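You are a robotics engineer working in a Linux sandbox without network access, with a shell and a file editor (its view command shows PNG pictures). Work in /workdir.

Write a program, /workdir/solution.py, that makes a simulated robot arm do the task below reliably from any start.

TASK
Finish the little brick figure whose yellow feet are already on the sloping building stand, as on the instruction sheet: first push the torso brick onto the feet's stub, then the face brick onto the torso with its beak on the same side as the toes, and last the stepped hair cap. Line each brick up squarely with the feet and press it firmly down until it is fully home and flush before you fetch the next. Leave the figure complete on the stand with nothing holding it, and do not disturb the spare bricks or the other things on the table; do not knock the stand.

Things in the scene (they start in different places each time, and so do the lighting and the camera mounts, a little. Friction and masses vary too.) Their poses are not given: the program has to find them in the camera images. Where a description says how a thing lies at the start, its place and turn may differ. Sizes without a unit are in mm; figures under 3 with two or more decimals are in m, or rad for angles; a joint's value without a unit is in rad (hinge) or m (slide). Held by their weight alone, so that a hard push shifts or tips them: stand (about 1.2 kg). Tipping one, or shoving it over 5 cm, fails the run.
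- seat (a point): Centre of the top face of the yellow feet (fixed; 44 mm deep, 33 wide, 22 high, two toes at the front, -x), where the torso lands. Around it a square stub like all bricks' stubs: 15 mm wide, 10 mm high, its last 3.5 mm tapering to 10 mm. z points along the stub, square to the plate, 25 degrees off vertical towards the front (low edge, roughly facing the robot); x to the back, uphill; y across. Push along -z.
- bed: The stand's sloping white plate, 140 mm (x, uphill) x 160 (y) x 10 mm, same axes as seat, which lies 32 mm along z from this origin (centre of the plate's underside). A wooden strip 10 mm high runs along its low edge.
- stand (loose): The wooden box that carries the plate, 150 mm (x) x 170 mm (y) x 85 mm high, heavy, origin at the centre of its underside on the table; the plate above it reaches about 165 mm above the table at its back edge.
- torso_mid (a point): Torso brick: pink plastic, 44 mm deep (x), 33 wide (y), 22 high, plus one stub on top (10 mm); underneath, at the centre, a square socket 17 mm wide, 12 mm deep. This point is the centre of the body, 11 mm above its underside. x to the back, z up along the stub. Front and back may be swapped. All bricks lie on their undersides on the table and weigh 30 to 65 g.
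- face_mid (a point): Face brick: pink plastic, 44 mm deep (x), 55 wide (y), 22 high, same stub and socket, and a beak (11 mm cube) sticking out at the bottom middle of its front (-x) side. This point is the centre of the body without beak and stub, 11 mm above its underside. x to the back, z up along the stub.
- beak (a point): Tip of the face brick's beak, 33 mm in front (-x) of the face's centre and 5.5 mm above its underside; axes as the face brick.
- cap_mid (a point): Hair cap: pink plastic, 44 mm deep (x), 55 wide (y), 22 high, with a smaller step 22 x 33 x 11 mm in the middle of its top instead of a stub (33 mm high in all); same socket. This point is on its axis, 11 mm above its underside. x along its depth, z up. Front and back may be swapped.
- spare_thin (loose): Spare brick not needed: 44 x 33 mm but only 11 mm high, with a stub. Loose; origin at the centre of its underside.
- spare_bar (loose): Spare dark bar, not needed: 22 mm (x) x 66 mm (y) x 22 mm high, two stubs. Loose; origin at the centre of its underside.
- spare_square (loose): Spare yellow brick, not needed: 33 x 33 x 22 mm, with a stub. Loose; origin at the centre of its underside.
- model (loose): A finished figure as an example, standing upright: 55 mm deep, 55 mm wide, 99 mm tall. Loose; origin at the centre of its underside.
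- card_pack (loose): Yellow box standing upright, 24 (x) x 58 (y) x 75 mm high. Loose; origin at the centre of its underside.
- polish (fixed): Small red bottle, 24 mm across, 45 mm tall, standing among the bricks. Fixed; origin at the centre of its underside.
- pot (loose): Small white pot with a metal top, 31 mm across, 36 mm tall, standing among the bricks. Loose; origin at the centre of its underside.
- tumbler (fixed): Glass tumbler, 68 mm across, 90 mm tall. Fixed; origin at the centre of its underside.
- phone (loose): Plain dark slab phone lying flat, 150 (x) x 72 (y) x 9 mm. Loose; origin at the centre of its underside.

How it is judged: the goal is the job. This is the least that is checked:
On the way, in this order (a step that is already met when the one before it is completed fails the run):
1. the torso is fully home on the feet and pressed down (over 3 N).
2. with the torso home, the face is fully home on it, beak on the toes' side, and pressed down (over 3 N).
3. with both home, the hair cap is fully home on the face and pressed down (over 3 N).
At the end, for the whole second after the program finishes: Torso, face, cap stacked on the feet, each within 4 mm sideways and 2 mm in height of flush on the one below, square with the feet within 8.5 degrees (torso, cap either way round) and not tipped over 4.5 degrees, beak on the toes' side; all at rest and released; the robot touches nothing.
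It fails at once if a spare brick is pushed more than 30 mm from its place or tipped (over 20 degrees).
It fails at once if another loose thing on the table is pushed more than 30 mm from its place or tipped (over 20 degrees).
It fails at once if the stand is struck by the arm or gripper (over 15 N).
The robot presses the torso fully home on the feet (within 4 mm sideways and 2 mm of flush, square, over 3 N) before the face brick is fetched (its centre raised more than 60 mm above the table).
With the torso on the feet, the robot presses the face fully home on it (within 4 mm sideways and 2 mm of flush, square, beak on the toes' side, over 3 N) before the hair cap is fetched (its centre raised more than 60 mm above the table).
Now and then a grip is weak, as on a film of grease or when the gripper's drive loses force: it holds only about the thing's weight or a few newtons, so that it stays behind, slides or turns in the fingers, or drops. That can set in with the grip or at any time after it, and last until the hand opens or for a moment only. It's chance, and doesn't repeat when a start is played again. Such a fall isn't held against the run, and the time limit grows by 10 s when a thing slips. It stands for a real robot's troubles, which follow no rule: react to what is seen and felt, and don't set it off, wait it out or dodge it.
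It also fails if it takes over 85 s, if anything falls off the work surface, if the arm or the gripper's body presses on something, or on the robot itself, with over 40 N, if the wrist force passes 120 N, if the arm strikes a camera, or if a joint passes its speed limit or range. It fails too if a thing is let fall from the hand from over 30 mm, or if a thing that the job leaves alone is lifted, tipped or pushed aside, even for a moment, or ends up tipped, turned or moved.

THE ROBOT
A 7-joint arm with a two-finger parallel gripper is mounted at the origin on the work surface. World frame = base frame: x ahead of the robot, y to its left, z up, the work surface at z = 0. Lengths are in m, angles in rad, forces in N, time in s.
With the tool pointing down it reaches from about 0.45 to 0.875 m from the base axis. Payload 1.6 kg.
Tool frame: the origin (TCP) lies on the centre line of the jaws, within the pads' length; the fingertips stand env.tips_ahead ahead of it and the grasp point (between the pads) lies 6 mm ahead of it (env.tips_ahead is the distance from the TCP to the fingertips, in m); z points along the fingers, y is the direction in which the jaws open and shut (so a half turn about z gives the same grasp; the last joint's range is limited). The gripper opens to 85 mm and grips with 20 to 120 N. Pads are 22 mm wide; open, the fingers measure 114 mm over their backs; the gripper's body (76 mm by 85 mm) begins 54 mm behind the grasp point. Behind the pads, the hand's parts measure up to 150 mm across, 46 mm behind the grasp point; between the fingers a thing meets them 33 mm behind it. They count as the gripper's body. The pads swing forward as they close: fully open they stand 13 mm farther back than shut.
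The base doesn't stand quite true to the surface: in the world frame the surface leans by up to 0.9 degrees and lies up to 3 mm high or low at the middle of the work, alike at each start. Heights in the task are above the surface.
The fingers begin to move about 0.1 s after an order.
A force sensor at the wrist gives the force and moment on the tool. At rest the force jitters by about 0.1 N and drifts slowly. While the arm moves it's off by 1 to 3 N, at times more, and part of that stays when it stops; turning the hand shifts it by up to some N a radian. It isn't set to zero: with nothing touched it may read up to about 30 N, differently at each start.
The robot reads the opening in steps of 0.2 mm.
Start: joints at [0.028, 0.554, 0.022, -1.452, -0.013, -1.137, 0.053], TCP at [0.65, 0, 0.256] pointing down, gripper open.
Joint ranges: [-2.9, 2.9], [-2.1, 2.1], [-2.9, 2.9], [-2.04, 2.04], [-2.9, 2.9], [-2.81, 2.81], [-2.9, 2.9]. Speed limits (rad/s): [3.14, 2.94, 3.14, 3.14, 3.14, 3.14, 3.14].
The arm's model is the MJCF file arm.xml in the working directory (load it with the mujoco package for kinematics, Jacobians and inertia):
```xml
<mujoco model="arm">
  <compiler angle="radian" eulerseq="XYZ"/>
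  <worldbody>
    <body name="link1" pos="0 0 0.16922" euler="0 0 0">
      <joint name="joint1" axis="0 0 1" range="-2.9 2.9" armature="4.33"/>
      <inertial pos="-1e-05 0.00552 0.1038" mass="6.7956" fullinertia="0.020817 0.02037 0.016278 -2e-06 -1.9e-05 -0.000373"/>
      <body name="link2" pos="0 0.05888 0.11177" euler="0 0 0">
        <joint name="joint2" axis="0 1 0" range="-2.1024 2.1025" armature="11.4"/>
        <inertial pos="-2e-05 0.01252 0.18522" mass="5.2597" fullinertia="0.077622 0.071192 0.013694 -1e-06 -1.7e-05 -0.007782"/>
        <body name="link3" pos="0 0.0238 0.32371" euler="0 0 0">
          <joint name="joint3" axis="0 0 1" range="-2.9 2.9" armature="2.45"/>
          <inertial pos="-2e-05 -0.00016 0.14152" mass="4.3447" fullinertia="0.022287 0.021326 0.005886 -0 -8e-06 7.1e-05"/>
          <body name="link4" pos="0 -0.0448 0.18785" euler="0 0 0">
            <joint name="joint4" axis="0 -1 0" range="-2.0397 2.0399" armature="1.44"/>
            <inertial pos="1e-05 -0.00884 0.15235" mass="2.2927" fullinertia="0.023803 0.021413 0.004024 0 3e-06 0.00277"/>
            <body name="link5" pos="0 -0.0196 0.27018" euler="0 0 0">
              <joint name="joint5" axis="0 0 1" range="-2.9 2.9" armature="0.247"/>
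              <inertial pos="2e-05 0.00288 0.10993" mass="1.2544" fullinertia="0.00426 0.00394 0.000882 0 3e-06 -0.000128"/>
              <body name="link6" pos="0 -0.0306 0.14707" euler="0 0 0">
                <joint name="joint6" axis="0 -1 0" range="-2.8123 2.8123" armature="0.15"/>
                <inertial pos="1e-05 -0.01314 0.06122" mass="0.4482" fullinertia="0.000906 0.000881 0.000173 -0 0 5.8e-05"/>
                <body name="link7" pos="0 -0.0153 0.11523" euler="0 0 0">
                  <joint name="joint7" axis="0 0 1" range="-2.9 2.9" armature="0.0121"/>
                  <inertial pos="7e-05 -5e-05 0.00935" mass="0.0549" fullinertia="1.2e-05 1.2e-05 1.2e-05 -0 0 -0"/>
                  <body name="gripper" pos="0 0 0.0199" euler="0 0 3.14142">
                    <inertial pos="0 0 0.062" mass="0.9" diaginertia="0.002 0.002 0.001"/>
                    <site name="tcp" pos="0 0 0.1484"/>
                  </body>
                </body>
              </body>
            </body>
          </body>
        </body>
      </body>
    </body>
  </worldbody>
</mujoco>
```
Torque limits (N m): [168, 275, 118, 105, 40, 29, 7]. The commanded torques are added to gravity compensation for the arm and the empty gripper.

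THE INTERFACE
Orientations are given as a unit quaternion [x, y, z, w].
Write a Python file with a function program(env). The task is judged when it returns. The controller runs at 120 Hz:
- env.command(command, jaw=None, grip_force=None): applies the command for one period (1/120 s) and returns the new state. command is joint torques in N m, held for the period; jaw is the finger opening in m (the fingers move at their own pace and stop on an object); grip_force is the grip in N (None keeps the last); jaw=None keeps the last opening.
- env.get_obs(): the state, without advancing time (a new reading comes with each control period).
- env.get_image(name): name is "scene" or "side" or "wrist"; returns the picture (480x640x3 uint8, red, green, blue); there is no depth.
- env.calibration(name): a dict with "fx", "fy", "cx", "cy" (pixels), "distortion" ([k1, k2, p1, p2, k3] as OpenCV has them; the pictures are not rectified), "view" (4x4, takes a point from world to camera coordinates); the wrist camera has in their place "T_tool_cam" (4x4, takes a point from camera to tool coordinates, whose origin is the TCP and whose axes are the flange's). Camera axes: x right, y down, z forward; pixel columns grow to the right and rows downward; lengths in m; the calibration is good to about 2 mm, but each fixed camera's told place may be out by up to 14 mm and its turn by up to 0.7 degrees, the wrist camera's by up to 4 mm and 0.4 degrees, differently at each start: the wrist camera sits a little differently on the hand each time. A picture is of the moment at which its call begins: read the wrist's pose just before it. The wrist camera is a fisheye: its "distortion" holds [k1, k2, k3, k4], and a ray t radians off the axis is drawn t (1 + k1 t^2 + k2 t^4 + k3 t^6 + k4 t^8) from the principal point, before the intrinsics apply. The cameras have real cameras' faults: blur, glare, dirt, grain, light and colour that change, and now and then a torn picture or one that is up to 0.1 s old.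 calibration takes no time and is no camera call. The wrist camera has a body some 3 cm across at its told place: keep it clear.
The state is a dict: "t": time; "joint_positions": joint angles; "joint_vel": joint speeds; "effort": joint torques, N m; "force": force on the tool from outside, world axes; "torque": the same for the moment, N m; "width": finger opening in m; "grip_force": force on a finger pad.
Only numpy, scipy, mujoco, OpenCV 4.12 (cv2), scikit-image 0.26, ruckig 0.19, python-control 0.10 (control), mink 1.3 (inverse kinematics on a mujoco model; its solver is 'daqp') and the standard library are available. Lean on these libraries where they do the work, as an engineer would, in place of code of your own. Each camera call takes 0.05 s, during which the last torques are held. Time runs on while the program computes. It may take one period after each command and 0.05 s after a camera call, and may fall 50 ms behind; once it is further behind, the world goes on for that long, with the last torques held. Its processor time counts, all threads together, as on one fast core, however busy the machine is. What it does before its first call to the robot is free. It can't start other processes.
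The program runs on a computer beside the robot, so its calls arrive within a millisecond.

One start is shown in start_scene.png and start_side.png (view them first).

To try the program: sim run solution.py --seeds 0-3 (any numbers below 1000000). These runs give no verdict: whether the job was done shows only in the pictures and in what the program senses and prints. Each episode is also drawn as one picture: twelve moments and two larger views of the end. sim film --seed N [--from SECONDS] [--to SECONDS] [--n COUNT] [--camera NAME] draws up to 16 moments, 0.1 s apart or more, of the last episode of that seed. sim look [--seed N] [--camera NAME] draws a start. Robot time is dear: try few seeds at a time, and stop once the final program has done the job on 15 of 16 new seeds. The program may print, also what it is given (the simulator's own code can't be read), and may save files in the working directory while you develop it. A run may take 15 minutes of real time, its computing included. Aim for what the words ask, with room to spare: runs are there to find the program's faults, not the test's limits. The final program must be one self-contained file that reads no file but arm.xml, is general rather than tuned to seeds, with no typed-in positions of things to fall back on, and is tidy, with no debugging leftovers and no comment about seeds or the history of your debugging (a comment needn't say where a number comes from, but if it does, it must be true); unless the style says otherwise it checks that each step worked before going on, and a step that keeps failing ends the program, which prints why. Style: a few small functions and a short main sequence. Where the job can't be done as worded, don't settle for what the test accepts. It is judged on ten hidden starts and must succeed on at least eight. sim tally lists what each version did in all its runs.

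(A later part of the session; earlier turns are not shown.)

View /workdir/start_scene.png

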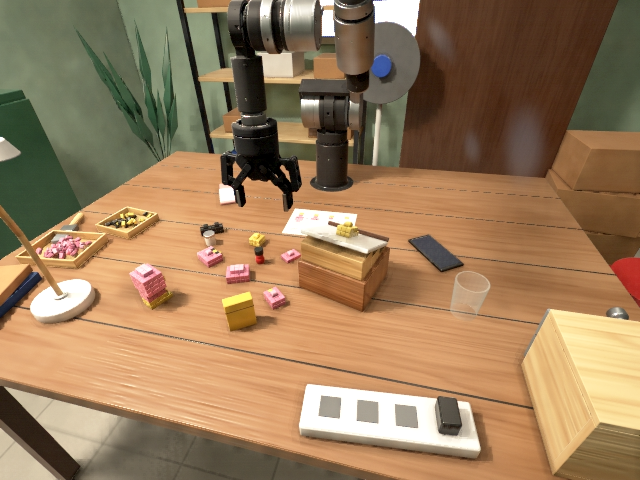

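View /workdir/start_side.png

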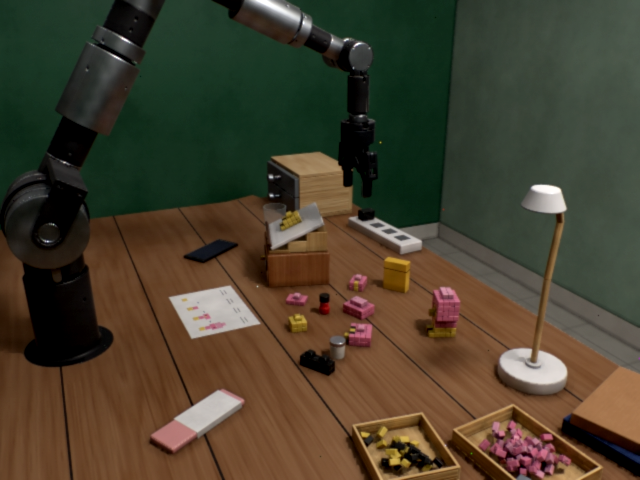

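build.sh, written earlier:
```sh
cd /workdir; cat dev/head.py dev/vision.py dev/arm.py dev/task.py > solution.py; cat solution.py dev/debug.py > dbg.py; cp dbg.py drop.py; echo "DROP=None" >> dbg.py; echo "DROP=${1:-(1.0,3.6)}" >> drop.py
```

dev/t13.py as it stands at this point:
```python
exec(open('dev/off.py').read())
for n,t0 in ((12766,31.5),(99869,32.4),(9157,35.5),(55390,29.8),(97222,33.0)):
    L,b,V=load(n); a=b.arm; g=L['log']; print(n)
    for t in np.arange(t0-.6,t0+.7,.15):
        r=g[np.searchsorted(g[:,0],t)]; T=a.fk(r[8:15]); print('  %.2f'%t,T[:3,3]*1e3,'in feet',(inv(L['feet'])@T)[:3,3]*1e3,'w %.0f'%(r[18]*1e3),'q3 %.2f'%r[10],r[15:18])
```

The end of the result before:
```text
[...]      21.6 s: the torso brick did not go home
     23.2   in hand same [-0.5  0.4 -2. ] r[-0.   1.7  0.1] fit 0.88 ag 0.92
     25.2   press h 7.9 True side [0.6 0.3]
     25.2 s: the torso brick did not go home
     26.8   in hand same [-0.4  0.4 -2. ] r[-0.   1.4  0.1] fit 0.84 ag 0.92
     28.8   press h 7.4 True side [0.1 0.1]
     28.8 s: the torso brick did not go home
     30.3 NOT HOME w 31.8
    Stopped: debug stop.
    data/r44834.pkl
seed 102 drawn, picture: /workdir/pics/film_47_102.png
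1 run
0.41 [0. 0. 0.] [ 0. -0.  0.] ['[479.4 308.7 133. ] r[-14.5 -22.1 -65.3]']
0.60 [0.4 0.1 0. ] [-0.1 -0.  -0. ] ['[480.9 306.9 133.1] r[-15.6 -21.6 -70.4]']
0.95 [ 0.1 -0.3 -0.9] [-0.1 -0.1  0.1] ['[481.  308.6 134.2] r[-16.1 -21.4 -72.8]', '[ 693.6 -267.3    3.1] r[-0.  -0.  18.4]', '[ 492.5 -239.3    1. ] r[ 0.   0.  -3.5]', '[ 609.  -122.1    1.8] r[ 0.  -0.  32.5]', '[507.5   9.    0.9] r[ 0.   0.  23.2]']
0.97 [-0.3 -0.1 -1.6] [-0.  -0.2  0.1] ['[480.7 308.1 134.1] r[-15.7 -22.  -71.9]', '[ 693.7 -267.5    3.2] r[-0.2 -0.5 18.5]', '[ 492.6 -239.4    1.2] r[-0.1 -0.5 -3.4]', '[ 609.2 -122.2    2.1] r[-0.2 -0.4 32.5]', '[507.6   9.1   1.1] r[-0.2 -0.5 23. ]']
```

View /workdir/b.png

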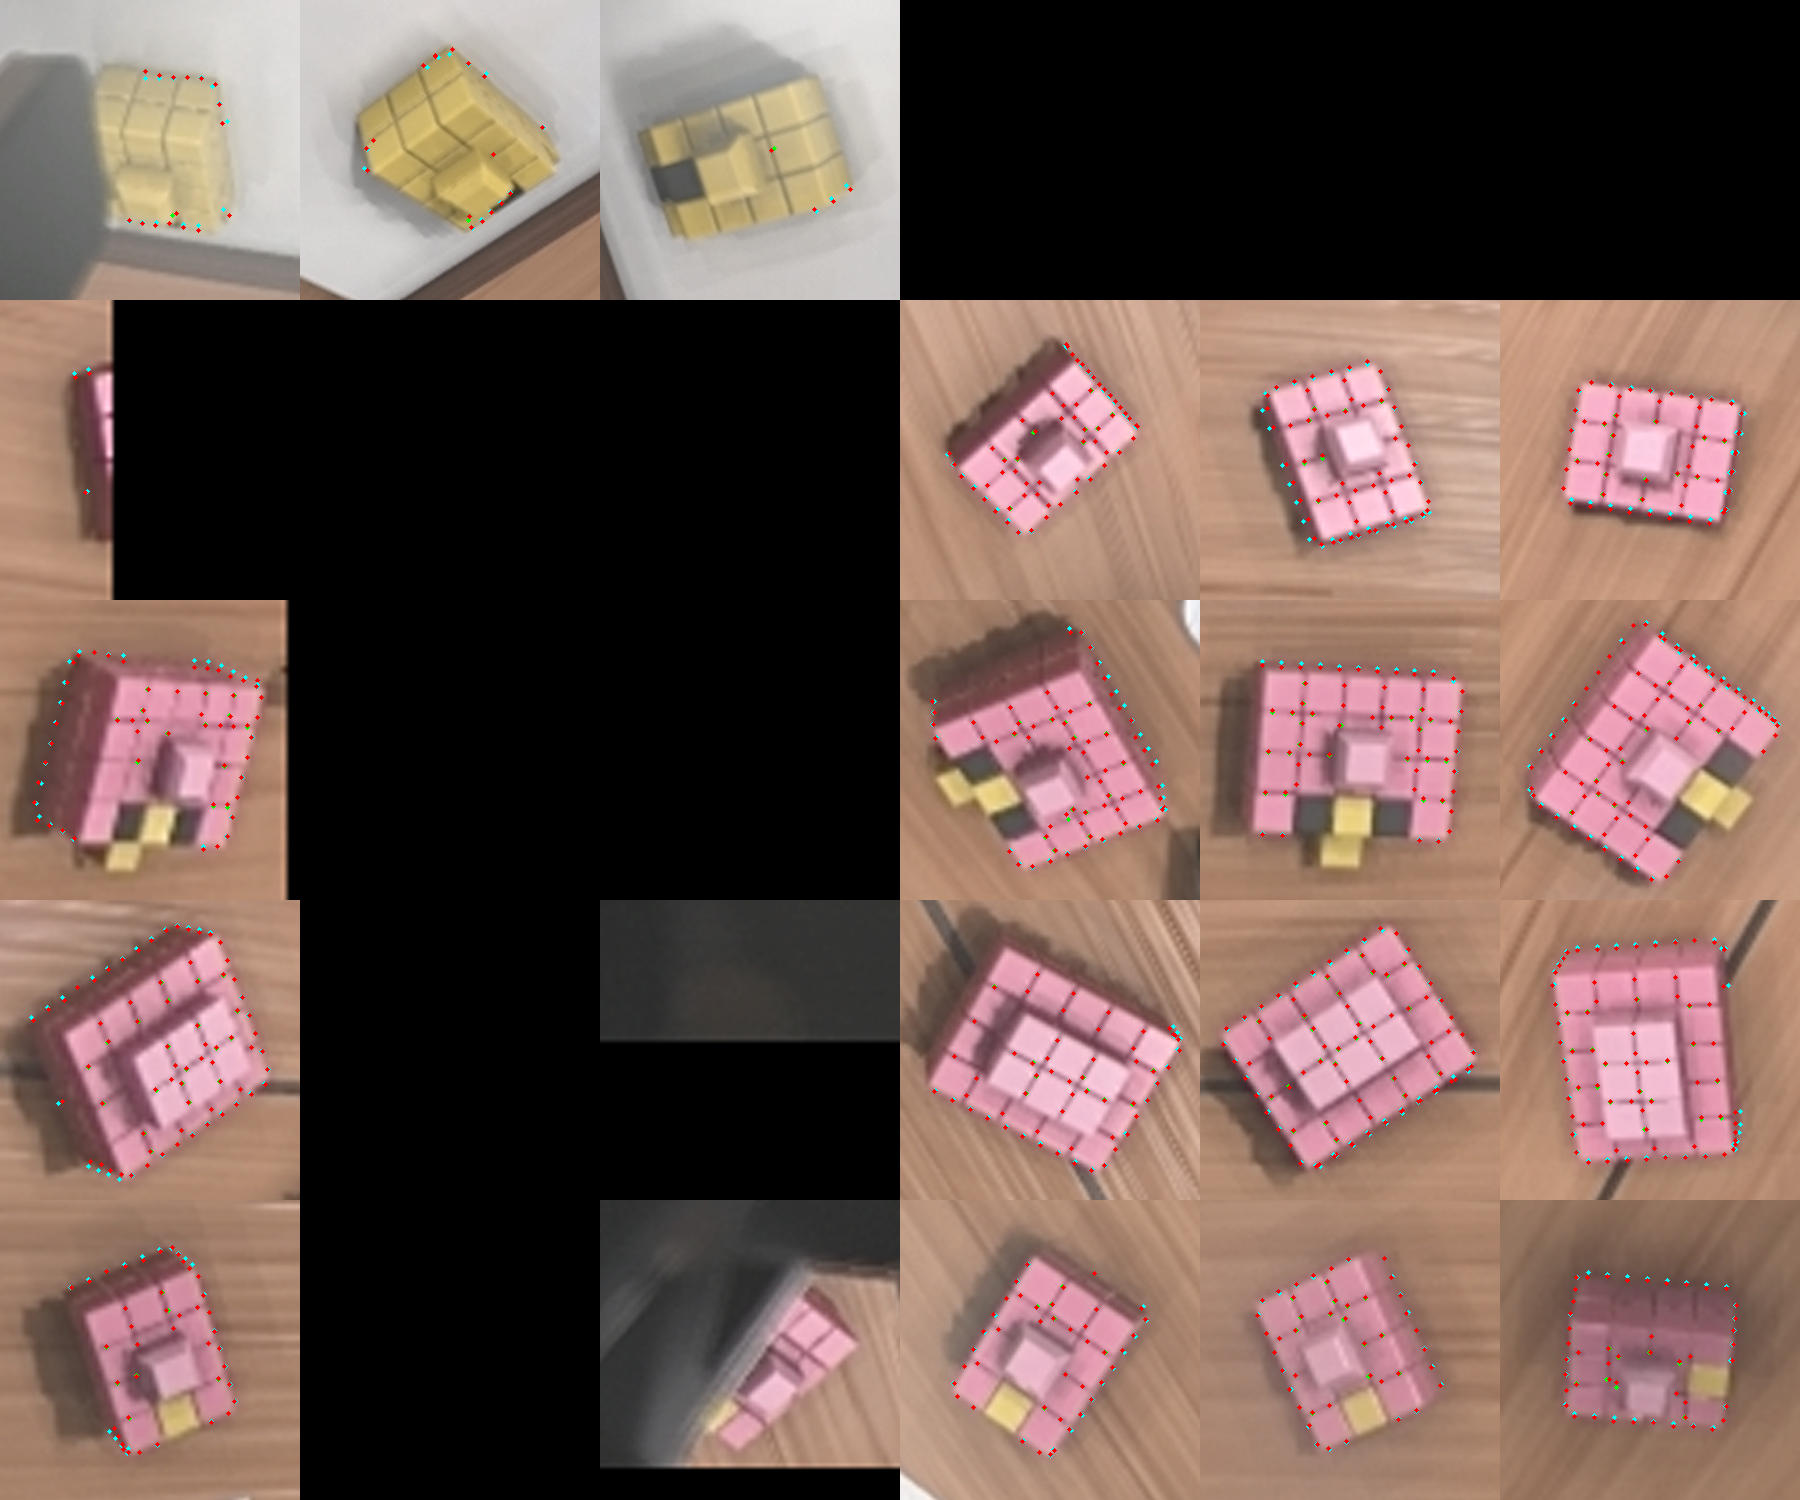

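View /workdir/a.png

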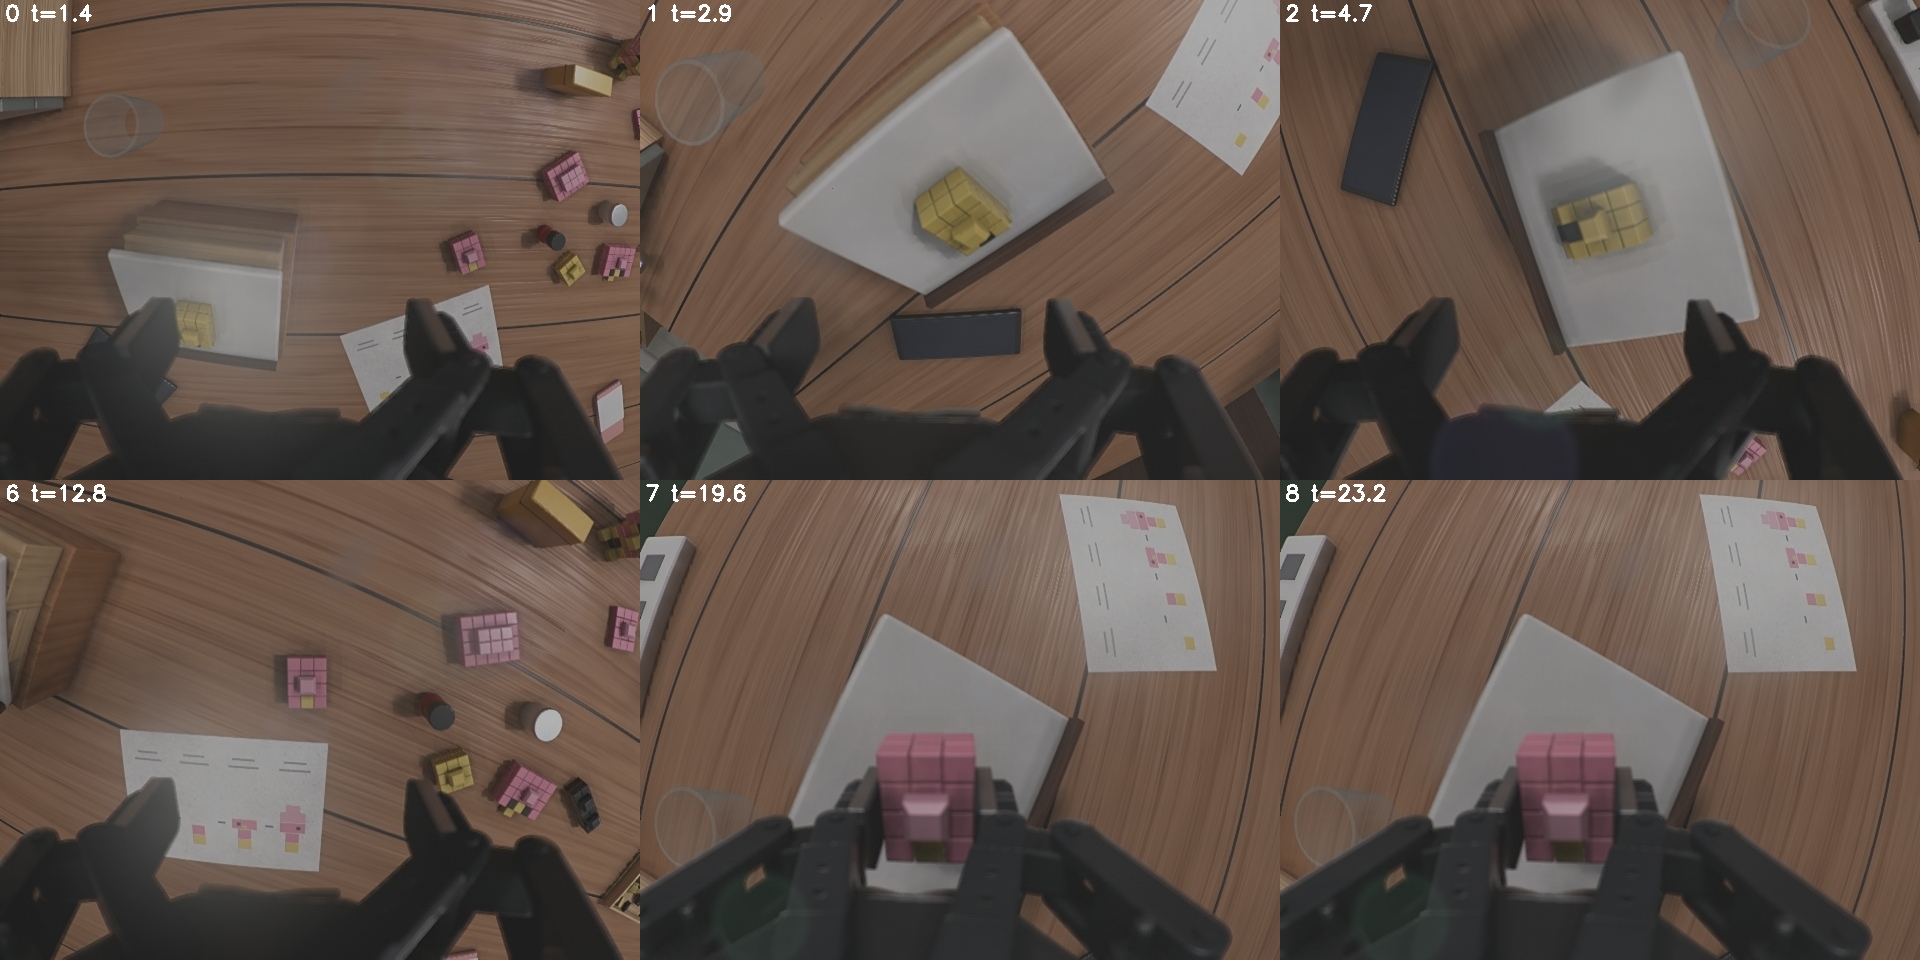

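```bash
cd /workdir; python - <<'E'
exec(open('/workdir/dev/ed.py').read())
method('task','find_feet','''    def spot_feet(self, view):
        """The best match for the feet in one view, or None."""
        slopes = [yawed(a * DEG) @ pitched(-SLOPE) for a in range(-70, 71, 10)]
        spots = self.eye.blobs(view, YELLOW, pose((0, 0, FEET_HEIGHT)))
        found = ranked(self.eye.match(view, FEET, spot, slopes)[0] for spot in spots)
        return found[0] if found and found[0].score > 0.55 else None

    def find_feet(self):
        """Finds the feet from above, looks at them from two sides and keeps the pose that suits all three views."""
        for x, y in ((0.53, 0.21), (0.48, 0.3), (0.63, 0.1), (0.52, -0.15)):
            views = [self.look_at((x, y, FEET_HEIGHT), 0.39)]
            first = self.spot_feet(views[0])
            if first:
                views += [self.look_at(first.centre, 0.24, *side) for side in ((-45, 15), (65, -10))]
                guesses, mounts = [first, *filter(None, map(self.spot_feet, views[1:]))], {}
                for guess in guesses:
                    self.eye.mount = self.eye.told
                    share = self.eye.fit([guess], views, LYING, reaches=(11, 6, 3, 2), calibrate=True)
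                    guess.score, mounts[guess] = (share + self.eye.agreement(guess, views)) / 2, self.eye.mount
                feet = ranked(guesses)[0]
                if feet.score > 0.75:
                    self.eye.mount = mounts[feet]
                    return feet, views
                self.eye.mount = self.eye.told
        raise Failed("the feet are not to be seen")
''')
E
sh dev/build.sh; cat > dev/t16.py <<'E'
exec(open('dev/off.py').read())
import glob
for f in sorted(glob.glob('data/r*.pkl')):
    n=f[6:-4]; L,b,V=load(n)
    if 'table' not in L: continue
    it=iter(V[:3]); b.look_at=lambda *a:next(it); G=[]; s0=b.spot_feet
    b.spot_feet=lambda v:(G.append(s0(v)),G[-1])[1]; t=time.process_time()
    try: ft,_=b.find_feet(); r='d%s dyaw %.1f'%((ft.T-L['feet'])[:3,3]*1e3,(turn_of(ft.T)-turn_of(L['feet']))[2]/DEG)
    except StopIteration: r='REJECTED'
    print(n,'%.1fs'%(time.process_time()-t),r,[g and '%.2f@%.0f'%(g.score,turn_of(g.T)[2]/DEG) for g in G])
E
python dev/t16.py
```

```text
11765 0.2s d[-0.2  0.4 -1.2] dyaw 0.2 ['0.88@-14', '0.88@-14', '0.88@-14']
12766 0.3s d[-0.2  0.4 -1.1] dyaw -0.1 ['0.95@-16', '0.92@-16', '0.95@-16']
13333 0.2s d[-0.2  0.3 -1.1] dyaw -0.1 ['0.76@-15', '0.72@-14', '0.77@-14']
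17726 0.3s d[ 0.1  0.3 -0.5] dyaw 0.1 ['0.92@-12', '0.93@-12', '0.94@-12']
2390 0.3s d[-0.1  0.2 -0.8] dyaw 0.0 ['0.90@9', '0.90@9', '0.90@9']
26234 0.2s d[-0.3  0.6 -1.9] dyaw 0.3 ['0.89@5', '0.89@5', '0.90@5']
29772 0.3s d[-0.5  0.3 -1.5] dyaw -0.1 ['0.91@-16', '0.89@-17', '0.91@-16']
36194 0.3s d[-0.2  0.4 -0.9] dyaw 0.1 ['0.92@1', '0.92@1', '0.92@1']
4096 0.3s d[-0.1  0.3 -1.2] dyaw -0.0 ['0.89@-8', '0.89@-8', '0.90@-8']
44834 0.2s d[ 3.2  2.2 -2.3] dyaw 64.8 ['0.70@-73', '0.84@-7', '0.84@-7']
55390 0.2s d[-0.2 -0.  -0.3] dyaw 0.2 ['0.90@-9', '0.89@-9', '0.89@-9']
56542 0.2s d[ 0.4  0.8 -0.6] dyaw 0.2 ['0.93@-14', '0.93@-14', '0.94@-14']
67598 0.3s d[-0.2  0.4 -1.6] dyaw -0.1 ['0.91@12', '0.90@12', '0.91@12']
78496 0.2s d[-0.3  0.4 -1.6] dyaw 0.1 ['0.92@-15', '0.92@-15', '0.92@-15']
87528 0.3s d[-0.2  0.5 -1.3] dyaw 0.2 ['0.95@-12', '0.95@-12', '0.95@-12']
89262 0.2s d[-0.2  0.5 -1.6] dyaw -0.1 ['0.91@-11', '0.91@-11', '0.91@-11']
9157 0.2s d[-0.2  0.5 -1.7] dyaw -0.4 ['0.91@-16', '0.90@-15', '0.90@-16']
93265 0.3s d[-0.1  0.4 -1.3] dyaw -0.0 ['0.89@-13', '0.89@-13', '0.89@-13']
97222 0.2s d[ 1.8 -2.  -2.4] dyaw -0.3 ['0.92@-5', None, '0.53@71']
97537 0.3s d[-0.1  0.2 -1. ] dyaw 0.0 ['0.85@9', '0.84@9', '0.85@9']
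99869 0.2s d[-0.1  0.3 -0.5] dyaw 0.1 ['0.92@-5', '0.90@-5', '0.92@-5']
```

```bash
cd /workdir && grep -n "0.75" dev/*.py | grep -v "^dev/t[0-9]" ; wc -l solution.py; cat solution.py
```

```text
dev/arm.py:190:            held = held + DT if felt[2] > 0.75 * force else 0.0
dev/task.py:73:                if feet.score > 0.75:
1137 solution.py
"""Builds the brick figure (torso, face, hair cap) on the feet on the sloping stand.

The wrist camera finds the bricks by comparing box models with its pictures, and
measures them, and its own mount, from their outlines and the grid on their tops.
Each brick is measured again in the hand, pressed home by feel and then inspected.
"""
import time
from dataclasses import dataclass, field
from itertools import chain, islice, product

import cv2
import mink
import mujoco
import numpy as np
import ruckig
from numpy.linalg import inv, norm
from scipy import ndimage
from scipy.optimize import approx_fprime, linear_sum_assignment
from scipy.spatial import ConvexHull, Delaunay
from scipy.spatial.transform import Rotation

DT = 1 / 120
MM = 1e-3
DEG = np.pi / 180
SLOPE = 25 * DEG
CUBE = 11 * MM               # the bricks are drawn as cubes of this size
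LAYER = 22 * MM              # height of a brick's body
OPEN = 85 * MM
GRIP_FORCE = 60.0            # N
PRESS_FORCE = 11.0           # N
FEET_HEIGHT = 133 * MM       # of the feet's underside over the table
SAFE_HEIGHT = 0.25           # of the TCP: a held brick then clears the stand and the figure
WORK_RADIUS = 0.81           # the raised hand stays inside this, clear of the desk's furniture
RETREAT = 80 * MM            # how far the hand backs off the figure
LYING = (8, 8, 2, 0.05, 0.05, 15)   # how far off (mm, degrees) a brick on a known slope may be
DOWN = np.diag([1.0, -1.0, -1.0, 1.0])
OTHER, PINK, YELLOW, HIDDEN = range(4)


class Failed(Exception):
    """A step went wrong and trying again did not help."""


# ---------------------------------------------------------------- geometry

def pose(xyz=(0, 0, 0), turn=(0, 0, 0)):
    T = np.eye(4)
    T[:3, :3] = cv2.Rodrigues(np.array(turn, float))[0]
    T[:3, 3] = xyz
    return T


def yawed(angle, xyz=(0, 0, 0)):
    return pose(xyz, (0, 0, angle))


def pitched(angle):
    return pose(turn=(0, angle, 0))


def level(T):
    """The pose at the same place and heading with its z axis upright."""
    return yawed(np.arctan2(T[1, 0], T[0, 0]), T[:3, 3])


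def above(T, height):
    return pose((0, 0, height - T[2, 3])) @ T


def raised(T, height):
    return T @ pose((0, 0, height))


def turn_of(T):
    return Rotation.from_matrix(T[:3, :3]).as_rotvec()


def apply(T, points):
    return points @ T[:3, :3].T + T[:3, 3]


def box(x, y, z):
    """Low and high corner from ranges in mm; a single number is a centred width."""
    return np.array([(-r / 2, r / 2) if np.isscalar(r) else sorted(r) for r in (x, y, z)]).T * MM


def inside(boxes, points):
    boxes = np.reshape(boxes, (-1, 2, 1, 3))
    return ((points >= boxes[:, 0]) & (points <= boxes[:, 1])).all(2).any(0)


def cast(boxes, origin, rays):
    """How far along each ray the first box is met (inf for none)."""
    ends = (boxes - origin)[..., None] / (rays.T + 1e-12)
    near, far = np.minimum(ends[:, 0], ends[:, 1]).max(1), np.maximum(ends[:, 0], ends[:, 1]).min(1)
    return np.where((near < far) & (near > 0), near, np.inf).min(0)


def hand_boxes(opening, tips):
    """The gripper in the tool frame, for a jaw opening and a fingertip depth."""
    half, tip = opening / 2 / MM, tips / MM
    parts = [box(38, 85, (-100, -58))]
    for side in (-1, 1):
        parts += [box(22, (side * half, side * (half + 14.5)), (tip - 38, tip)),
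                  box(28, (side * (half + 4), side * (half + 24)), (tip - 52, tip - 32)),
                  box(38, (side * (half + 2), side * (half + 33)), (-80, tip - 50))]
    return np.array(parts)


class Shape:
    """A brick as boxes (origin at the centre of its underside) with patches of other colours."""

    def __init__(self, name, colour, width, extras, patches=(), height=22):
        self.name, self.colour, self.patches = name, colour, patches
        self.size = np.array([44, width, height]) * MM
        self.boxes = np.array([box(44, width, (0, height)), *extras])
        self.edges = self._lines(self.boxes[[b[1, 2] - b[0, 2] > 10.5 * MM for b in self.boxes]], grid=False)
        self.grid = self._lines(self.boxes[[b[1, 0] - b[0, 0] > 20 * MM for b in self.boxes]], grid=True)
        self.corners = np.array([corner for b in self.boxes for corner in product(*b.T)])
        self.upright = [yawed(a * DEG) for a in range(0, 360 if patches else 180, 15)]
        self.any_way_up = [yawed(a * DEG) @ rest for rest in self._rests() for a in range(0, 360, 20)]

    def _rests(self):
        """The poses in which the brick can lie on a plane, its centre over the origin; not on its stub alone."""
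        centre, hull, rests = np.array([0, 0, CUBE]), ConvexHull(self.corners), []
        for plane in np.unique(hull.equations.round(6), axis=0):
            height = -plane @ np.r_[centre, 1]
            foot = np.r_[centre + height * plane[:3], 1]
            base = self.corners[abs(self.corners @ plane[:3] + plane[3]) < 0.1 * MM]
            if (hull.equations @ foot).max() < 0.1 * MM and np.ptp(base, axis=0).max() > 15 * MM:
                turn = Rotation.align_vectors([0, 0, -1], plane[:3])[0].as_rotvec()
                rests.append(pose((0, 0, height), turn) @ pose(-centre))
        return rests

    @staticmethod
    def _lines(boxes, grid):
        """Points (and line directions) along the boxes' edges or the grid on their tops."""
        samples = []
        for low, high in boxes:
            marks = [np.arange(low[i] + CUBE, high[i] - MM, CUBE) if grid and i < 2
                     else [high[i]] if grid else [low[i], high[i]] for i in range(3)]
            for axis in range(2 if grid else 3):
                along = np.arange(low[axis] + CUBE / 4, high[axis], CUBE / 2)
                spots = np.meshgrid(*[along if i == axis else marks[i] for i in range(3)])
                samples += [[p, np.eye(3)[axis]] for p in np.reshape(spots, (3, -1)).T]
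        return np.array(samples)

    def colour_at(self, points):
        colours = np.full(len(points), self.colour)
        for patch, colour in self.patches:
            colours[inside(patch, points)] = colour
        return colours


def stub(base):
    return [box(15, 15, (base, base + 7)), box(11, 11, (base, base + 10))]


FEET = Shape("feet", YELLOW, 33, stub(22) + [box((-33, -22), (s * 5.5, s * 16.5), (0, 11)) for s in (-1, 1)],
             [(box((-23, -11), 11, (-1, 23)), OTHER)])
TORSO = Shape("torso", PINK, 33, stub(22), [(box((-23, -11), 11, (-1, 23)), YELLOW)])
FACE = Shape("face", PINK, 55, stub(22) + [box((-33, -22), 11, (0, 11))],
             [(box((-34, -11), 33, (-1, 23)), YELLOW), (box((-23, -11), 33, (11, 23)), OTHER),
              (box((-23, -11), 11, (11, 23)), YELLOW)])
CAP = Shape("cap", PINK, 55, [box(22, 33, (22, 33))])
THIN = Shape("thin spare", PINK, 33, stub(11), height=11)
PINK_SHAPES = (TORSO, FACE, CAP, THIN)


@dataclass(eq=False)
class Thing:
    """A brick at a pose, and how well that matches the pictures."""
    shape: Shape
    T: np.ndarray
    support: np.ndarray                            # a pose on the surface it lies on
    score: float = 0.0
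    seen_in: list = field(default_factory=list)    # views of it since it went astray

    @property
    def centre(self):
        return raised(self.T, CUBE)[:3, 3]

    @property
    def is_upright(self):
        return self.T[:3, 2] @ self.support[:3, 2] > np.cos(25 * DEG)


def ranked(things):
    return sorted(things, key=lambda thing: -thing.score)


# ---------------------------------------------------------------- vision

def colour_cast(picture):
    """Redness and blueness of the whitest things in a picture."""
    pixels = picture[:300:3, ::3].reshape(-1, 3) + 4.0
    whitest = pixels[pixels[:, 2] >= np.percentile(pixels[:, 2], 96)]
    return np.clip(np.median(np.log(whitest[:, ::2] / whitest[:, 1:2]), axis=0), -0.16, 0.16).tolist()


class View:
    """A wrist picture, its colour classes and the hand's pose when it was taken."""

    def __init__(self, picture, tool, hand, white):
        self.tool, self.hand = tool, hand
        red, green, blue = cv2.split(cv2.GaussianBlur(picture.astype(np.float32), (0, 0), 0.7) + 4)
        self.shade = cv2.log(red + green)
        redness, blueness = cv2.log(red / green) - white[0], cv2.log(blue / green) - white[1]
        # A tint ignores shading, so creases do not show in it; an excess places an edge more exactly.
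        self.tint = {PINK: blueness + 0.3 * redness, YELLOW: -blueness - 0.8 * redness}
        extra_red, extra_blue = (red - green) / 110, (blue - green) / 110
        self.excess = {PINK: extra_blue + 0.3 * extra_red, YELLOW: -extra_blue - 0.8 * extra_red}

        chroma, hue = cv2.cartToPolar(redness, blueness, angleInDegrees=True)
        self.labels = np.zeros(hue.shape, np.uint8)
        pink = ((hue > 350) | (hue < 75)) & (chroma > 0.07) & (chroma < 0.8)
        pale = (chroma < 0.12) & (green > np.median(green[:300:4, ::4]))
        glare = pale & (cv2.morphologyEx(pink.astype(np.uint8), cv2.MORPH_CLOSE, np.ones((15, 15))) > 0)
        self.labels[pink | glare] = PINK
        self.labels[(hue > 250) & (hue < 296) & (chroma > 0.22)] = YELLOW

        _, patches, stats, _ = cv2.connectedComponentsWithStats(pale.astype(np.uint8))
        paper = pale & (stats[:, cv2.CC_STAT_AREA] > 3500)[patches]
        paper = cv2.morphologyEx(paper.astype(np.uint8), cv2.MORPH_CLOSE, np.ones((9, 9))) > 0
        self.table = paper | (hue > 298) & (hue < 345) & (chroma > 0.08)


class Eye:
    """The wrist camera. `breathe` is called often so that the arm stays under control."""

    def __init__(self, calibration, breathe):
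        c = calibration
        self.K = np.array([[c["fx"], 0, c["cx"]], [0, c["fy"], c["cy"]], [0, 0, 1]])
        self.D = np.array(c["distortion"], float)
        self.told = self.mount = np.array(c["T_tool_cam"])
        self.breathe = breathe

    def pixels(self, points):
        """Camera-frame points to pixels."""
        flat = points[:, :2] / np.maximum(points[:, 2:], MM)
        return cv2.fisheye.distortPoints(flat[None], self.K, self.D)[0]

    def rays(self, pixels):
        flat = cv2.fisheye.undistortPoints(np.array(pixels, float)[None], self.K, self.D)[0]
        rays = np.c_[flat, np.ones(len(flat))]
        return rays / norm(rays, axis=1, keepdims=True)

    def camera(self, view):
        return view.tool @ self.mount

    def clear(self, view, pixels, rays):
        """Which pixels lie in the picture and are not covered by the hand."""
        margin = np.array([[-2], [2]]) * MM * [1, 0.25, 1]
        covered = cast(view.hand + margin, self.mount[:3, 3], rays @ self.mount[:3, :3].T) < np.inf
        return ~covered & ((pixels > 3) & (pixels < np.array(view.labels.shape[::-1]) - 4)).all(1)

    def window(self, view, centre, samples=36):
        """Pixels round a world point: their rays and their colour classes."""
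        centre = apply(inv(self.camera(view)), centre[None])
        reach = 45 * MM * self.K[0, 0] / norm(centre)
        steps = np.linspace(-reach, reach, samples)
        pixels = np.rint(self.pixels(centre) + np.reshape(np.meshgrid(steps, steps), (2, -1)).T)
        rays = self.rays(pixels)
        keep = self.clear(view, pixels, rays)
        column, row = pixels[keep].astype(int).T
        known = view.labels[row, column] != HIDDEN
        return rays[keep][known] @ self.camera(view)[:3, :3].T, view.labels[row, column][known]

    def erase(self, view, thing):
        """Leaves a thing that is accounted for out of the view's colour classes."""
        for low, high in thing.shape.boxes + np.array([[-1], [1]]) * MM:
            corners = apply(inv(self.camera(view)) @ thing.T, np.array(list(product(*zip(low, high)))))
            cv2.fillConvexPoly(view.labels, cv2.convexHull(np.rint(self.pixels(corners)).astype(np.int32)), HIDDEN)

    def shows_table(self, view, points):
        """For world points: whether the view covers them, and whether it shows bare table there."""
        seen, bare = np.zeros((2, len(points)), bool)
        for part in np.array_split(np.arange(len(points)), 8):
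            towards = apply(inv(self.camera(view)), points[part])
            pixels = self.pixels(towards)
            seen[part] = self.clear(view, pixels, towards)
            column, row = np.rint(pixels[seen[part]]).astype(int).T
            bare[part[seen[part]]] = view.table[row, column]
            self.breathe()
        return seen, bare

    def render(self, view, shape, T, rays):
        """The colour class that each world ray should show, and which rays meet the brick."""
        origin, rays = apply(inv(T), self.camera(view)[:3, 3]), rays @ T[:3, :3]
        depth = cast(shape.boxes, origin, rays)
        hit = depth < np.inf
        labels = np.zeros(len(rays), int)
        labels[hit] = shape.colour_at(origin + rays[hit] * depth[hit, None])
        self.breathe()
        return labels, hit

    @staticmethod
    def overlap(drawn, seen):
        return ((drawn == seen) & (drawn > 0)).sum() / max(1, ((drawn > 0) | (seen > 0)).sum())

    def agreement(self, thing, views):
        """How well the brick's colours match the views that show it, from 0 to 1."""
        scores = []
        for view in views:
            rays, seen = self.window(view, thing.centre, 54)
            drawn, hit = self.render(view, thing.shape, thing.T, rays)
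            if hit.sum() > 220:
                halo = thing.shape.boxes + np.array([[-7], [7]]) * MM
                near = cast(halo, apply(inv(thing.T), self.camera(view)[:3, 3]), rays @ thing.T[:3, :3]) < np.inf
                scores.append(self.overlap(drawn[near], seen[near]))
        return np.mean(sorted(scores)[len(scores) // 4:]) if scores else 0.0

    def onto(self, view, rays, support):
        """Where world rays come down to brick height over a surface, in the surface's frame."""
        eye, rays = apply(inv(support), self.camera(view)[:3, 3]), rays @ support[:3, :3]
        return eye + rays * (15 * MM - eye[2]) / np.minimum(rays[:, 2:], -0.05)

    def blobs(self, view, colour, support):
        """Poses on a surface under the brick-sized patches of a colour."""
        mask = cv2.morphologyEx((view.labels == colour).astype(np.uint8), cv2.MORPH_OPEN, np.ones((3, 3)))
        _, _, stats, centres = cv2.connectedComponentsWithStats(mask)
        camera, found = self.camera(view), []
        points = self.onto(view, self.rays(centres) @ camera[:3, :3].T, support)
        for area, point in zip(stats[1:, cv2.CC_STAT_AREA], points[1:]):
            spot = support @ pose(point * [1, 1, 0])
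            if 500 < area * (norm((spot - camera)[:3, 3]) / self.K[0, 0] / MM) ** 2 < 5500:
                found.append(spot)
        return found

    def match(self, view, shape, spot, attitudes):
        """The brick in each attitude, slid over the surface onto the patch at a spot; best first."""
        rays, seen = self.window(view, raised(spot, 15 * MM)[:3, 3])
< truncated lines 336-851 >
...()
        slack = (3, 3, 1, 2, 2, 5) if brick.seen_in else (5, 5, 0.3, 0.05, 0.05, 8)
        self.eye.fit([brick], [view] + brick.seen_in, slack, reaches=(8, 4, 2))
        for placed in self.figure:
            self.eye.erase(view, placed)
        if self.eye.agreement(brick, [view] + brick.seen_in) < 0.7:
            return None
        obstacles = np.vstack([self.stand_points(), *self.bumps])
        if z < FEET_HEIGHT / 2:
            obstacles = np.vstack([obstacles, self.clutter(brick, view)])
            self.clearings.append((brick.centre, obstacles))
        return obstacles

    def clutter(self, brick, overhead):
        """Points of whatever stands on the table round a brick: space where no view shows bare table."""
        steps, heights = np.arange(-120, 121, 4) * MM, np.array([10, 21, 34, 44, 58, 73, 95]) * MM
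        grid = np.stack(np.meshgrid(steps, steps, heights), -1)
        points = apply(brick.support, grid.reshape(-1, 3) + apply(inv(brick.support), brick.centre) * [1, 1, 0])
        seen, bare = np.array([self.eye.shows_table(view, points) for view in self.views + [overhead]]).swapaxes(0, 1)
        solid = (bare.sum(0) < 0.3 * seen.sum(0)) & (seen.sum(0) > 1) & ~bare[-1]
        own = apply(brick.T, brick.shape.corners)[:, :2]
        footprint = Delaunay(np.vstack([own + margin for margin in product((-5 * MM, 5 * MM), repeat=2)]))
        solid &= footprint.find_simplex(points[:, :2]) < 0
        solid = ndimage.binary_opening(solid.reshape(grid.shape[:3]), np.ones((2, 2, 1)))
        # A high point needs something under it, and all that is under a solid point is solid.
        solid[..., 3:] &= np.logical_and.accumulate(solid[..., 2:], axis=2)[..., 1:]
        solid = np.logical_or.accumulate(solid[..., ::-1], axis=2)[..., ::-1]
        return points[solid.ravel()]

    def stand_points(self):
        """Points of the stand's sides, of the strip on its plate and of the figure."""
        feet = self.figure[0].T
        x, y, z = np.meshgrid(np.linspace(-75, 75, 16), np.linspace(-85, 85, 18), np.linspace(0, 1, 14))
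        rim = (abs(x) == 75) | (abs(y) == 85)
        top = feet[2, 3] + x * MM * np.tan(SLOPE)
        sides = apply(level(feet), np.c_[x[rim] * MM, y[rim] * MM, (z * top)[rim] - feet[2, 3]])
        strip = apply(feet, np.array(list(product((-72, -64), range(-80, 81, 8), (10,)))) * MM)
        return np.vstack([sides, strip] + [apply(thing.T, thing.shape.edges[:, 0]) for thing in self.figure])

    def in_hand(self, shape, grasp):
        """The grasp, corrected if the brick has moved in the fingers; None if it cannot be made out."""
        view = self.look()
        expected, held = (Thing(shape, view.tool @ inv(grasp), view.tool) for _ in range(2))
        slack = (2.5, 0.4, 6, 0.3, 7, 0.3)
        self.eye.fit([held], [view], slack, reaches=(6, 3, 1.5))
        expected.score, held.score = (self.eye.agreement(thing, [view]) for thing in (expected, held))
        if max(expected.score, held.score) < 0.9:
            pivot = pose(apply(inv(grasp), np.array([0, 0, CUBE])))
            slips = product(np.arange(-6, 7, 3) * MM, np.arange(-6, 16, 3) * MM, np.arange(-60, 61, 10) * DEG)
            poses = [view.tool @ pivot @ pose((x, 0, z), (0, turn, 0)) @ inv(grasp @ pivot) for x, z, turn in slips]
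            slipped = Thing(shape, self.eye.best_of(view, shape, poses), view.tool)
            self.eye.fit([slipped], [view], slack, reaches=(3, 2, 1))
            slipped.score = self.eye.agreement(slipped, [view]) - 0.03
            held = ranked([held, slipped])[0]
        if max(expected.score, held.score) < 0.7:
            return None
        sight = held.centre - self.eye.camera(view)[:3, 3]
        shift = norm(np.cross(held.centre - expected.centre, sight)) / norm(sight)
        moved = shift > 1.3 * MM or norm(turn_of(inv(expected.T) @ held.T)) > 5 * DEG
        return inv(held.T) @ view.tool if moved and held.score > expected.score + 0.015 else grasp

    def inspect(self, shape, seat):
        """The brick as it sits on the figure if it is home and square, with any beak to the front; or None."""
        self.arm.jaw = OPEN
        view = self.look()
        free, flush = Thing(shape, seat, seat), Thing(shape, seat, seat)
        self.eye.fit([free], [view], (3, 3, 3, 3, 3, 5))
        self.eye.fit([flush], [view], (3, 3, 0.05, 0.05, 0.05, 5))
        off = inv(seat) @ free.T
        home = off[2, 3] < 3 * MM and norm(off[:2, 3]) < 4 * MM and abs(turn_of(off)).max() < 5 * DEG
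        rival = self.eye.agreement(Thing(shape, flush.T @ yawed(np.pi), seat), [view]) if shape is FACE else 0
        return flush if home and self.eye.agreement(flush, [view]) > max(0.6, rival) else None


# ---------------------------------------------------------------- handling

def clearance(arm, tool, opening, points):
    """The least distance from the hand and its camera to the points; more negative as more lie inside them."""
    boxes = np.array([*hand_boxes(opening, arm.tips(opening)), box(76, 85, (-200, -48)),
                      box((55, 92), (-8, 30), (-136, -100))])[:, :, None]
    points = apply(inv(tool), points)
    points = points[(abs(points[:, :2]) < 100 * MM).all(1)]
    arm.breathe()
    gaps = norm(np.maximum(np.maximum(boxes[:, 0] - points, points - boxes[:, 1]), 0), axis=2).min(0)
    return gaps.min(initial=1.0) - 2 * MM * np.sqrt((gaps == 0).sum())


def fingertips(arm, opening):
    """The corners of the fingertips in the tool frame."""
    return np.array(list(product((-11 * MM, 11 * MM), (-opening / 2, opening / 2), (arm.tips(opening),))))


def lowest_fingertip(arm, tool, opening):
    return apply(tool, fingertips(arm, opening))[:, 2].min()


def seat_for(scene, shape, grasp):
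    """The seat (turned about, if the brick may be and that suits the wrist) and the joint angles there."""
    seats = [scene.seat()] + [scene.seat() @ yawed(np.pi)] * (shape is not FACE)
    for seat in sorted(seats, key=lambda seat: -(seat @ grasp)[0, 0]):
        q = scene.arm.solve(hover(seat, grasp), raised(seat, RETREAT) @ grasp, seat @ grasp)
        if q is not None:
            return seat, q
    return None, None


def hover(seat, grasp):
    """The tool over the seat, moved towards the camera's side so that the held brick hides the figure."""
    towards_camera = grasp[:3, :3] @ [0.53, 0, -1]
    sideways = towards_camera[:2] / max(towards_camera[2], 0.8) * 70 * MM
    return seat @ pose((*sideways, 40 * MM)) @ grasp


def grasps(arm, brick):
    """Grasps as (awkwardness, tool pose in the brick's frame, width), pitched about the jaws' axis.

    An upright brick is taken from above. A tipped one is taken from as near its top as the hand can lean.
    """
    lying = inv(brick.support) @ brick.T
    for quarter, pitch, slide in product(range(4), range(-150, 151, 15), (0, -5, 5)):
        width = brick.shape.size[1 - quarter % 2]
        pointing = yawed(quarter * np.pi / 2, (0, 0, CUBE)) @ pitched(pitch * DEG) @ DOWN
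        grasp = pointing @ pose((slide * MM, 0, -arm.tips(width)))
        tool = lying @ grasp
        if abs(tool[2, 1]) > 0.3 or tool[2, 2] > -0.68 or brick.is_upright and abs(pitch) > 30:
            continue
        floors = [tool, grasp] if brick.is_upright else [tool]
        depth = min(6 * MM, *((lowest_fingertip(arm, T, width) - 5 * MM) / -T[2, 2] for T in floors))
        beak_in_way = brick.shape is FACE and quarter % 2
        if beak_in_way:
            beak = FACE.corners[FACE.corners[:, 0] < -30 * MM]
            depth = min(depth, apply(inv(pointing), beak)[:, 2].min() - 2 * MM)
        awkward = 1 - (brick.T @ grasp)[0, 0] + abs(slide) / 5 + abs(pitch) / 20 + quarter % 2 + 2 * beak_in_way
        yield awkward, raised(grasp, depth), width


def plan_grasp(scene, brick, obstacles):
    """The grasp with most room and least strain on the arm, its width and the opening to approach with."""
    arm, options, best = scene.arm, [], (-np.inf, None)
    for awkward, grasp, width in grasps(arm, brick):
        merit, opening = max((min(clearance(arm, brick.T @ grasp, width + gap, obstacles) / MM, 8) - cost, width + gap)
                             for gap, cost in ((16 * MM, 0), (9 * MM, 0.8)))
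        options.append((merit - awkward, grasp, width, opening))
    for merit, grasp, width, opening in sorted(options, key=lambda option: -option[0]):
        if merit > best[0]:
            postures = [arm.solve(*approach(brick.T @ grasp, brick.support))]
            if postures[0] is not None and brick.is_upright:
                postures.append(seat_for(scene, brick.shape, grasp)[1])
            if all(q is not None for q in postures):
                merit -= 2 * sum(abs(q[2]) for q in postures)
                best = max(best, (merit, (grasp, width, opening)), key=lambda option: option[0])
    if best[1] is None:
        raise Failed(f"the {brick.shape.name} brick cannot be grasped where it lies")
    return best[1]


def approach(tool, support):
    """Tool poses on the way down to a surface: at a safe height, close over it, and on it."""
    close = pose(support[:3, 2] * 45 * MM) @ tool
    return reined(above(close, max(SAFE_HEIGHT, close[2, 3] + 30 * MM))), close, tool


def pick(scene, brick, obstacles):
    """Grips the brick and lifts it. Returns the grasp and its width."""
    arm = scene.arm
    grasp, width, opening = plan_grasp(scene, brick, obstacles)
    high, close, tool = approach(brick.T @ grasp, brick.support)
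    arm.jaw = opening
    arm.travel(high, close, tool)
    if arm.line(close, 0.35, guard=12) and arm.line(tool, 0.12, guard=6):
        arm.grip(width)
    else:
        arm.report("the fingers met something on the way down")
        scene.bumps.append(apply(arm.tool(), fingertips(arm, opening + 14 * MM)))
    if norm((high - close)[:2, 3]) + norm((close - tool)[:2, 3]) > 5 * MM:
        arm.line(close, 0.15)
    arm.line(high, 0.3)
    return grasp, width


def release(arm, width, away):
    arm.set_jaw(min(OPEN, width + 16 * MM))
    arm.line(away, 0.25)


def set_down(scene, shape, grasp, width):
    """Lays the held brick in one of the clearings, as near upright as the hand can lean."""
    arm, options = scene.arm, []
    arm.report(f"setting the {shape.name} brick down")
    pitch = np.arctan2(-grasp[2, 0], -grasp[2, 2])
    righted = pitched(np.clip(pitch, -50 * DEG, 50 * DEG)) @ DOWN
    resting = righted @ inv(grasp)
    low = min(apply(resting, shape.corners)[:, 2].min(), lowest_fingertip(arm, righted, width) - 2 * MM)
    righted = pose(-apply(resting, np.array([0, 0, CUBE])) * [1, 1, 0] - [0, 0, low]) @ righted
    for (place, obstacles), heading in product(scene.clearings, np.arange(0, 360, 30) * DEG):
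        tool = scene.table @ yawed(heading, apply(inv(scene.table), place) * [1, 1, 0]) @ righted
        room = min(clearance(arm, tool, width + 16 * MM, obstacles) / MM, 15)
        options.append((room + 2 * (tool @ inv(grasp))[0, 0] + 2 * np.cos(heading), tool))
    for _, tool in sorted(options, key=lambda option: -option[0]):
        high, close, _ = approach(tool, scene.table)
        if arm.solve(high, close, tool) is not None:
            arm.travel(high, close, tool, pace=0.8)
            if arm.line(close, 0.3, guard=8):
                arm.line(pose((0, 0, 10 * MM)) @ tool, 0.06, guard=5)
                arm.press(tool, scene.table, 5.0, 10 * MM)
            release(arm, width, close)
            arm.line(high, 0.35)
            return
    raise Failed(f"there is no room to set the {shape.name} brick down")


def press_home(arm, aim, grasp, planned, width):
    """Presses the brick onto the stub. Returns the grasp and whether the brick is home.

    If it slides in the fingers or stops a little high, it is gripped afresh and pressed again.
    """
    for tolerance in (2 * MM, 3.5 * MM, 3.5 * MM):
        height, firm = arm.press(aim @ grasp, aim, PRESS_FORCE, 3.5 * MM)
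        if height > 6 * MM or not arm.holds(width):
            break
        if firm and height < tolerance:
            return grasp, True
        arm.report(f"the brick {'stopped high' if firm else 'slid in the fingers'}: gripping afresh")
        arm.set_jaw(width + 12 * MM)
        grasp = planned
        if not (arm.line(aim @ grasp, 0.05, guard=6) and arm.grip(width)):
            break
    return grasp, False


def place(scene, shape, planned, width):
    """Carries the brick to the figure and seats it. Returns the grasp, and the brick if it is seen to be home."""
    arm, grasp = scene.arm, planned
    seat = seat_for(scene, shape, grasp)[0]
    arm.travel(hover(seat, grasp), raised(seat, RETREAT) @ grasp, seat @ grasp, pace=0.8)
    for nudge in (0, -2.5 * MM, 2.5 * MM):
        seen = scene.in_hand(shape, grasp) if arm.holds(width) else None
        if seen is None:
            break
        grasp, aim = seen, seat @ pose((nudge, 0, 0))
        if lowest_fingertip(arm, grasp, width) < 0 or -grasp[2, 2] < np.cos(42 * DEG) or not arm.reaches(aim @ grasp):
            break
        if arm.line(raised(aim, 16 * MM) @ grasp, 0.12, guard=6):
            grasp, home = press_home(arm, aim, grasp, planned, width)
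            if home:
                release(arm, width, raised(seat, RETREAT) @ grasp)
                return grasp, scene.inspect(shape, seat)
        arm.report(f"the {shape.name} brick did not go home")
        arm.line(raised(aim, 35 * MM) @ grasp, 0.1)
        arm.line(hover(seat, grasp), 0.15)
    arm.line(pose((0, 0, 50 * MM)) @ arm.tool(), 0.2)
    return grasp, None


def add_brick(scene, shape):
    """Puts one brick on the figure, going after it again if it slips, drops or will not seat."""
    arm = scene.arm
    brick = scene.bricks.get(shape) or scene.search(shape, scene.table[:3, 3])
    for _ in range(6):
        obstacles = scene.measure(brick)
        if obstacles is None:
            brick = scene.search(shape, brick.centre)
            continue
        arm.carried = []
        grasp, width = pick(scene, brick, obstacles)
        if brick.is_upright and arm.holds(width):
            grasp, placed = place(scene, shape, grasp, width)
            if placed:
                scene.figure.append(placed)
                del scene.bricks[shape]
                arm.report(f"the {shape.name} brick is pressed home")
                return
        if arm.carrying():
            set_down(scene, shape, grasp, width)
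        elif arm.jaw == 0:
            arm.report(f"the {shape.name} brick slipped out of the hand")
        if arm.carried and np.ptp(arm.carried, axis=0).max() > 25 * MM:
            brick = scene.search(shape, arm.carried[-1])
    raise Failed(f"the {shape.name} brick could not be put on the figure")


def program(env):
    scene = Scene(env, Arm(env))
    try:
        scene.survey()
        for shape in (TORSO, FACE, CAP):
            add_brick(scene, shape)
        print("The figure is complete.")
    except Failed as why:
        print(f"Stopped: {why}.")
```

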